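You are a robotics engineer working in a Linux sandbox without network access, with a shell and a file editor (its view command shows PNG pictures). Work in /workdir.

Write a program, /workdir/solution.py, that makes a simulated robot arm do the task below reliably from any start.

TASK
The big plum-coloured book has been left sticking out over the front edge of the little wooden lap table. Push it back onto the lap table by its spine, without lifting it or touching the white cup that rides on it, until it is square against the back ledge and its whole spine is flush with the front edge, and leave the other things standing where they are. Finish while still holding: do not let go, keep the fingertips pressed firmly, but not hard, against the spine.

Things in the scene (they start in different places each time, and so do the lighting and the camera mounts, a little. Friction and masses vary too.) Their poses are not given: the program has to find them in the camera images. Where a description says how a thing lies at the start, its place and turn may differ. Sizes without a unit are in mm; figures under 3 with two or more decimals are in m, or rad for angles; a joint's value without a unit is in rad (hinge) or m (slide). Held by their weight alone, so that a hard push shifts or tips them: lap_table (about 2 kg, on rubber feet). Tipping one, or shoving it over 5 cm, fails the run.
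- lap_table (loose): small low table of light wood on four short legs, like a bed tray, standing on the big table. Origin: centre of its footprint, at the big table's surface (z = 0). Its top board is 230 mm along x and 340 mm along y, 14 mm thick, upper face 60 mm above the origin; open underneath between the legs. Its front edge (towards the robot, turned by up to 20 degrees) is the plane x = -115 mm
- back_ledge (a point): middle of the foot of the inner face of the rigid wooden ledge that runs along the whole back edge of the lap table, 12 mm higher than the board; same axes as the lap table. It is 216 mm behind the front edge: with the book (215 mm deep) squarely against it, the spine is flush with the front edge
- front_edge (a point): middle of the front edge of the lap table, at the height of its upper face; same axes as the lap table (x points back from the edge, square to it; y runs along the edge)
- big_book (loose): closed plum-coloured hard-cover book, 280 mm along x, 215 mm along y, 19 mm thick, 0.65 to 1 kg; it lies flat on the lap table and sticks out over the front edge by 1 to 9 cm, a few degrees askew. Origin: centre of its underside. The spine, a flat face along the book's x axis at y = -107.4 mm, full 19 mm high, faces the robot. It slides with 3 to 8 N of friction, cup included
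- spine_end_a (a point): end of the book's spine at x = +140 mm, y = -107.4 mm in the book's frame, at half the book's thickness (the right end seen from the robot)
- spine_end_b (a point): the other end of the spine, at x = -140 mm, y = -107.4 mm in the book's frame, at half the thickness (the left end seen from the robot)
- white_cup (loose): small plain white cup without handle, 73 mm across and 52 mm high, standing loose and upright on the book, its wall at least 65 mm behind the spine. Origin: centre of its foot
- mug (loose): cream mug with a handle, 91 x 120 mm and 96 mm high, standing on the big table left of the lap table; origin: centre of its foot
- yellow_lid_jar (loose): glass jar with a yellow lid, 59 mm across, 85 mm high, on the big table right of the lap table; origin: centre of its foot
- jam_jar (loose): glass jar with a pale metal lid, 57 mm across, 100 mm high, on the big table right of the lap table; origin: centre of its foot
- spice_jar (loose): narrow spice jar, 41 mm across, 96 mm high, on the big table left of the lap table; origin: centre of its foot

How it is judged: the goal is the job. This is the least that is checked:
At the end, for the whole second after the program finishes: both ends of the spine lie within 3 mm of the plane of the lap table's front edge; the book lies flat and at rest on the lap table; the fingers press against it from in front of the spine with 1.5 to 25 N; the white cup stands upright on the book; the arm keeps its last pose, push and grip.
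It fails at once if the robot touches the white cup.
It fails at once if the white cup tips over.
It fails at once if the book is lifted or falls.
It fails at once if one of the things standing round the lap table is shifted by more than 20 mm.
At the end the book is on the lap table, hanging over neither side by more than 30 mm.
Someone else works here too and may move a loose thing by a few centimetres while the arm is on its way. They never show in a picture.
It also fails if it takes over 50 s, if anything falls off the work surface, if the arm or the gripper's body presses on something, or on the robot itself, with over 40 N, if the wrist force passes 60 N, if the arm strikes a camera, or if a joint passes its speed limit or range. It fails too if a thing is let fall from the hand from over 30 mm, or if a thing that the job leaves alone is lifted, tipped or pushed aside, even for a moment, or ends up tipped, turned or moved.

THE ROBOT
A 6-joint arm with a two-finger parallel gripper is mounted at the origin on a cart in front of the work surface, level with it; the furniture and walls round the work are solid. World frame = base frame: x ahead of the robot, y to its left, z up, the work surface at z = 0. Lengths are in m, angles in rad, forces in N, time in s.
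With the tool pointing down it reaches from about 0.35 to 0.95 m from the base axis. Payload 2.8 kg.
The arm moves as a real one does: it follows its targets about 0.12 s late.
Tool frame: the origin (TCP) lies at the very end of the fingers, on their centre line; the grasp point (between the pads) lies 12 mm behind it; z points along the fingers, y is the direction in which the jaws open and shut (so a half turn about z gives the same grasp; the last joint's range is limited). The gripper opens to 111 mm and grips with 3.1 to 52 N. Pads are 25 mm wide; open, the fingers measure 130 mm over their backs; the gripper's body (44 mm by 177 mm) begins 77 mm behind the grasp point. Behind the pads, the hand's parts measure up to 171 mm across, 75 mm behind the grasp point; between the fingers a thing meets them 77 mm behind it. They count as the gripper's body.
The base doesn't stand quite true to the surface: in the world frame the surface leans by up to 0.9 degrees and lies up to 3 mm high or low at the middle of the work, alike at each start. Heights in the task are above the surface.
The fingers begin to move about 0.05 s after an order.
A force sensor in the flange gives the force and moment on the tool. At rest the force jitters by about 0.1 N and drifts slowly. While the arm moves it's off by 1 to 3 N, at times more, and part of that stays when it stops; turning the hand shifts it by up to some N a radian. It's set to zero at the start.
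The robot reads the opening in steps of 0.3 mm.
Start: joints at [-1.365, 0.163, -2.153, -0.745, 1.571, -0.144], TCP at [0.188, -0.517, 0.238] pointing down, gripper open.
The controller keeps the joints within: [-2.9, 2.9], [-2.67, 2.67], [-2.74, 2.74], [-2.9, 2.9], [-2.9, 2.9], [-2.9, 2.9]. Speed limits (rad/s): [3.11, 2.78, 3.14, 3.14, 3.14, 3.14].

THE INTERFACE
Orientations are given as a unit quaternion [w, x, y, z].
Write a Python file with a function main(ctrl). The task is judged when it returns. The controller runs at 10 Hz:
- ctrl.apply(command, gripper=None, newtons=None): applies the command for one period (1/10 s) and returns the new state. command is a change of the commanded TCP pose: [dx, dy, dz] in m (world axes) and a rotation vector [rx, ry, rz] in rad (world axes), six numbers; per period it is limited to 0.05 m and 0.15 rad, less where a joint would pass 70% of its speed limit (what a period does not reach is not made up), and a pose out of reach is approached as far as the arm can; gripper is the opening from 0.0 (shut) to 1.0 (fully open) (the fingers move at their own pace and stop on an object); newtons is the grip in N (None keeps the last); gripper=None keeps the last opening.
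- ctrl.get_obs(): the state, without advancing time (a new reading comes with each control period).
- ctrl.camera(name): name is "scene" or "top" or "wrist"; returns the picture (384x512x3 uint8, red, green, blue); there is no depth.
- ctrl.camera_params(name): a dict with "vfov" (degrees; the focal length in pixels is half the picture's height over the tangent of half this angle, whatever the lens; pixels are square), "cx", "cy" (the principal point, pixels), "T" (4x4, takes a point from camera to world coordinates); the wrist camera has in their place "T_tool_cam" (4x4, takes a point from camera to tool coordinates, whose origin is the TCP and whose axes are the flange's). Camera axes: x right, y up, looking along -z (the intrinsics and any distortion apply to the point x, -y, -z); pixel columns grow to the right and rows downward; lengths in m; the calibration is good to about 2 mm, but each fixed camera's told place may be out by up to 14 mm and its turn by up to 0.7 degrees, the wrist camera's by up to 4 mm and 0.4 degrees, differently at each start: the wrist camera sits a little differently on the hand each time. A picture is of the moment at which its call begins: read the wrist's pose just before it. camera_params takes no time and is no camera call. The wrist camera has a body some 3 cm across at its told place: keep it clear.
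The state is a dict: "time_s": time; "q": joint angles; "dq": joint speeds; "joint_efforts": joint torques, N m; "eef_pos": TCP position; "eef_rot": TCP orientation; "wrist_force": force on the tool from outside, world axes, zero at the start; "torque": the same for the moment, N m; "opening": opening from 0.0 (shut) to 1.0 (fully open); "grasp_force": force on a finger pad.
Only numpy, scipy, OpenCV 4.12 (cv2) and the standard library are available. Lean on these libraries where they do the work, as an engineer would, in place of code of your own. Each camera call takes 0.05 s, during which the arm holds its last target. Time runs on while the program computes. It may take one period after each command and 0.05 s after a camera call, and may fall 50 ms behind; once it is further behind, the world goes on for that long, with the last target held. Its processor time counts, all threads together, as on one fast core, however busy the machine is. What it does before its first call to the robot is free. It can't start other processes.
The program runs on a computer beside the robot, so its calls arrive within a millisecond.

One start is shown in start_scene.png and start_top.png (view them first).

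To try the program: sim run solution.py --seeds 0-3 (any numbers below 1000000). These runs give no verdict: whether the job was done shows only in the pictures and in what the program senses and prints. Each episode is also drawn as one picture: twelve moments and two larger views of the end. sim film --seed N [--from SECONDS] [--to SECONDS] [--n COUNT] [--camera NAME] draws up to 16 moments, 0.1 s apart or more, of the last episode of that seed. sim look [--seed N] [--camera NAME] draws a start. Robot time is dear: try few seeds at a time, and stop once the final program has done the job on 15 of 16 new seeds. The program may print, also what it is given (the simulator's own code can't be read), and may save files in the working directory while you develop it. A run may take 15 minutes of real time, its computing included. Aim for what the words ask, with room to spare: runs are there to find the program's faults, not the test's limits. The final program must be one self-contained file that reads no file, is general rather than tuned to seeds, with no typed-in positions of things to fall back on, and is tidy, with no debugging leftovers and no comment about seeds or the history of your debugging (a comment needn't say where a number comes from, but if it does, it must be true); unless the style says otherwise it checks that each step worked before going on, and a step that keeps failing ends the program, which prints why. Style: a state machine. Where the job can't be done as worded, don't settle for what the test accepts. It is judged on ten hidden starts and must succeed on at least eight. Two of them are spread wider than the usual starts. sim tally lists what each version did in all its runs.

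```bash
cd /workdir; ls -la; sim --help; nproc; python3 -V
```

View /workdir/start_scene.png

View /workdir/start_top.png

```text
total 596
drwxr-xr-x  3 agent agent   4096 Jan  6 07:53 .
drwxr-xr-x 23 root  root    4096 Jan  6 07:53 ..
drwxr-xr-x  2 agent agent   4096 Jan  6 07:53 pics
-rw-r--r--  1 agent agent 287744 Jan  1  1970 start_scene.png
-rw-r--r--  1 agent agent 306160 Jan  1  1970 start_top.png
usage: sim [-h] {run,look,film,tally} ...

positional arguments:
  {run,look,film,tally}

options:
  -h, --help            show this help message and exit
4
Python 3.13.15
```

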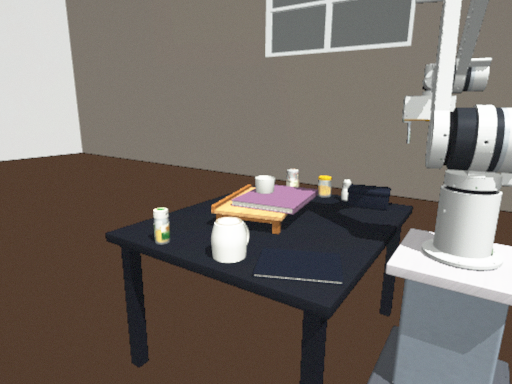

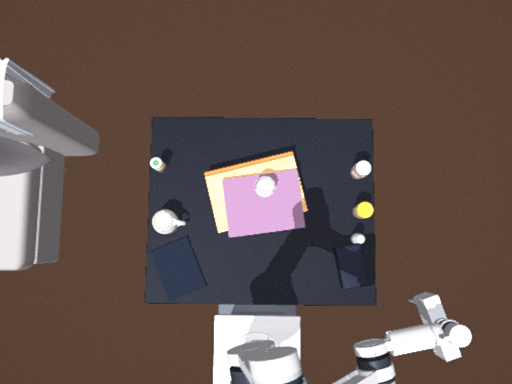

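```bash
cd /workdir; for c in run look film tally; do sim $c --help; done; ls pics; cat > probe.py <<'E'
import numpy as np, cv2, pickle, time
def main(ctrl):
    o=ctrl.get_obs(); print(o)
    d={}
    for n in ("scene","top","wrist"):
        p=ctrl.camera_params(n); print(n,p)
        d[n]=(ctrl.camera(n),p)
    import os; os.makedirs('d',exist_ok=True)
    pickle.dump(d,open('d/probe_%d.pkl'%time.time_ns(),'wb'))
E
sim run probe.py --seeds 0; ls d pics
```

```text
usage: sim run [-h] [--seeds SEEDS] [--film] program

positional arguments:
  program

options:
  -h, --help     show this help message and exit
  --seeds SEEDS
  --film
usage: sim look [-h] [--seed SEED] [--camera CAMERA]

options:
  -h, --help       show this help message and exit
  --seed SEED
  --camera CAMERA
usage: sim film [-h] [--seed SEED] [--from START] [--to STOP] [--n N]
                [--camera CAMERA]

options:
  -h, --help       show this help message and exit
  --seed SEED
  --from START
  --to STOP
  --n N
  --camera CAMERA
usage: sim tally [-h] [program]

positional arguments:
  program

options:
  -h, --help  show this help message and exit
seed 0: ran (1.45 s)
  peaks (forces smoothed over 0.04 s; joint_speed as a share of its limit): {'wrist_N': 0.03, 'joint_speed': 0.0}
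  printed:
    {'time_s': 0.0, 'q': array([-1.36540929,  0.16308062, -2.1538033 , -0.74448932,  1.57080236,
           -0.14442857]), 'dq': array([ 5.85757629e-04, -7.20503668e-05, -9.07909455e-04, -2.10018676e-04,
           -7.80088931e-04, -2.37762042e-04]), 'joint_efforts': array([-5.60445039e-02, -2.31415889e+01,  1.64485491e+01, -4.35917106e+00,
           -6.56885808e-03,  1.47269211e-03]), 'eef_pos': array([ 0.18839011, -0.51625976,  0.23784814]), 'eef_rot': array([-5.49788242e-04,  8.19366745e-01, -5.73269133e-01, -5.79963289e-04]), 'wrist_force': array([0., 0., 0.]), 'torque': array([-2.88909522e-05, -4.06504928e-04,  2.45899059e-04]), 'grasp_force': 0.0, 'opening': 1.0}
    scene {'vfov': 57.985547386753595, 'cx': 257.84998836307807, 'cy': 195.04722725274712, 'T': array([[-0.860257  ,  0.10110723, -0.49973515, -0.02100882],
           [-0.50915093, -0.22205247,  0.83153956,  0.97252765],
           [-0.02689277,  0.96977834,  0.24250103,  0.36261617],
           [ 0.        ,  0.        ,  0.        ,  1.        ]])}
    top {'vfov': 46.578898030959714, 'cx': 255.99125581173632, 'cy': 187.31453277901096, 'T': array([[-0.00306023,  0.99460669, -0.10367336,  0.45401408],
           [-0.99995176, -0.00207594,  0.00960078,  0.02359696],
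           [ 0.00933378,  0.10369774,  0.99456506,  1.68798226],
           [ 0.        ,  0.        ,  0.        ,  1.        ]])}
    wrist {'vfov': 65.9227206701654, 'cx': 256.67279352298794, 'cy': 197.29171718213246, 'T_tool_cam': array([[-2.21581665e-05,  9.56085267e-01,  2.93088659e-01,
             8.37910894e-02],
           [ 9.99999243e-01, -3.39391568e-04,  1.18273231e-03,
            -8.23467274e-03],
           [ 1.23026476e-03,  2.93088464e-01, -9.56084535e-01,
            -1.63630564e-01],
           [ 0.00000000e+00,  0.00000000e+00,  0.00000000e+00,
             1.00000000e+00]])}
1 run
d:
probe_1799222055299884356.pkl

pics:
```

```bash
cd /workdir; for s in 1 2 3 4 5 6; do sim look --seed $s --camera top; done; ls -R . | head -40
```

```text
picture: /workdir/pics/look_1.png
picture: /workdir/pics/look_2.png
picture: /workdir/pics/look_3.png
picture: /workdir/pics/look_4.png
picture: /workdir/pics/look_5.png
picture: /workdir/pics/look_6.png
.:
d
pics
probe.py
start_scene.png
start_top.png

./d:
probe_1799222055299884356.pkl

./pics:
look_1.png
look_2.png
look_3.png
look_4.png
look_5.png
look_6.png
```

```bash
cd /workdir; python3 -c "
import cv2,numpy as np
I=[cv2.imread(f'pics/look_{i}.png') for i in range(1,7)];print(I[0].shape)
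I=[cv2.resize(i[90:330,120:400],None,fx=2.2,fy=2.2,interpolation=cv2.INTER_CUBIC) for i in I]
cv2.imwrite('m.png',np.vstack([np.hstack(I[:3]),np.hstack(I[3:])]))"
```

View /workdir/m.png

```text
(384, 512, 3)
```

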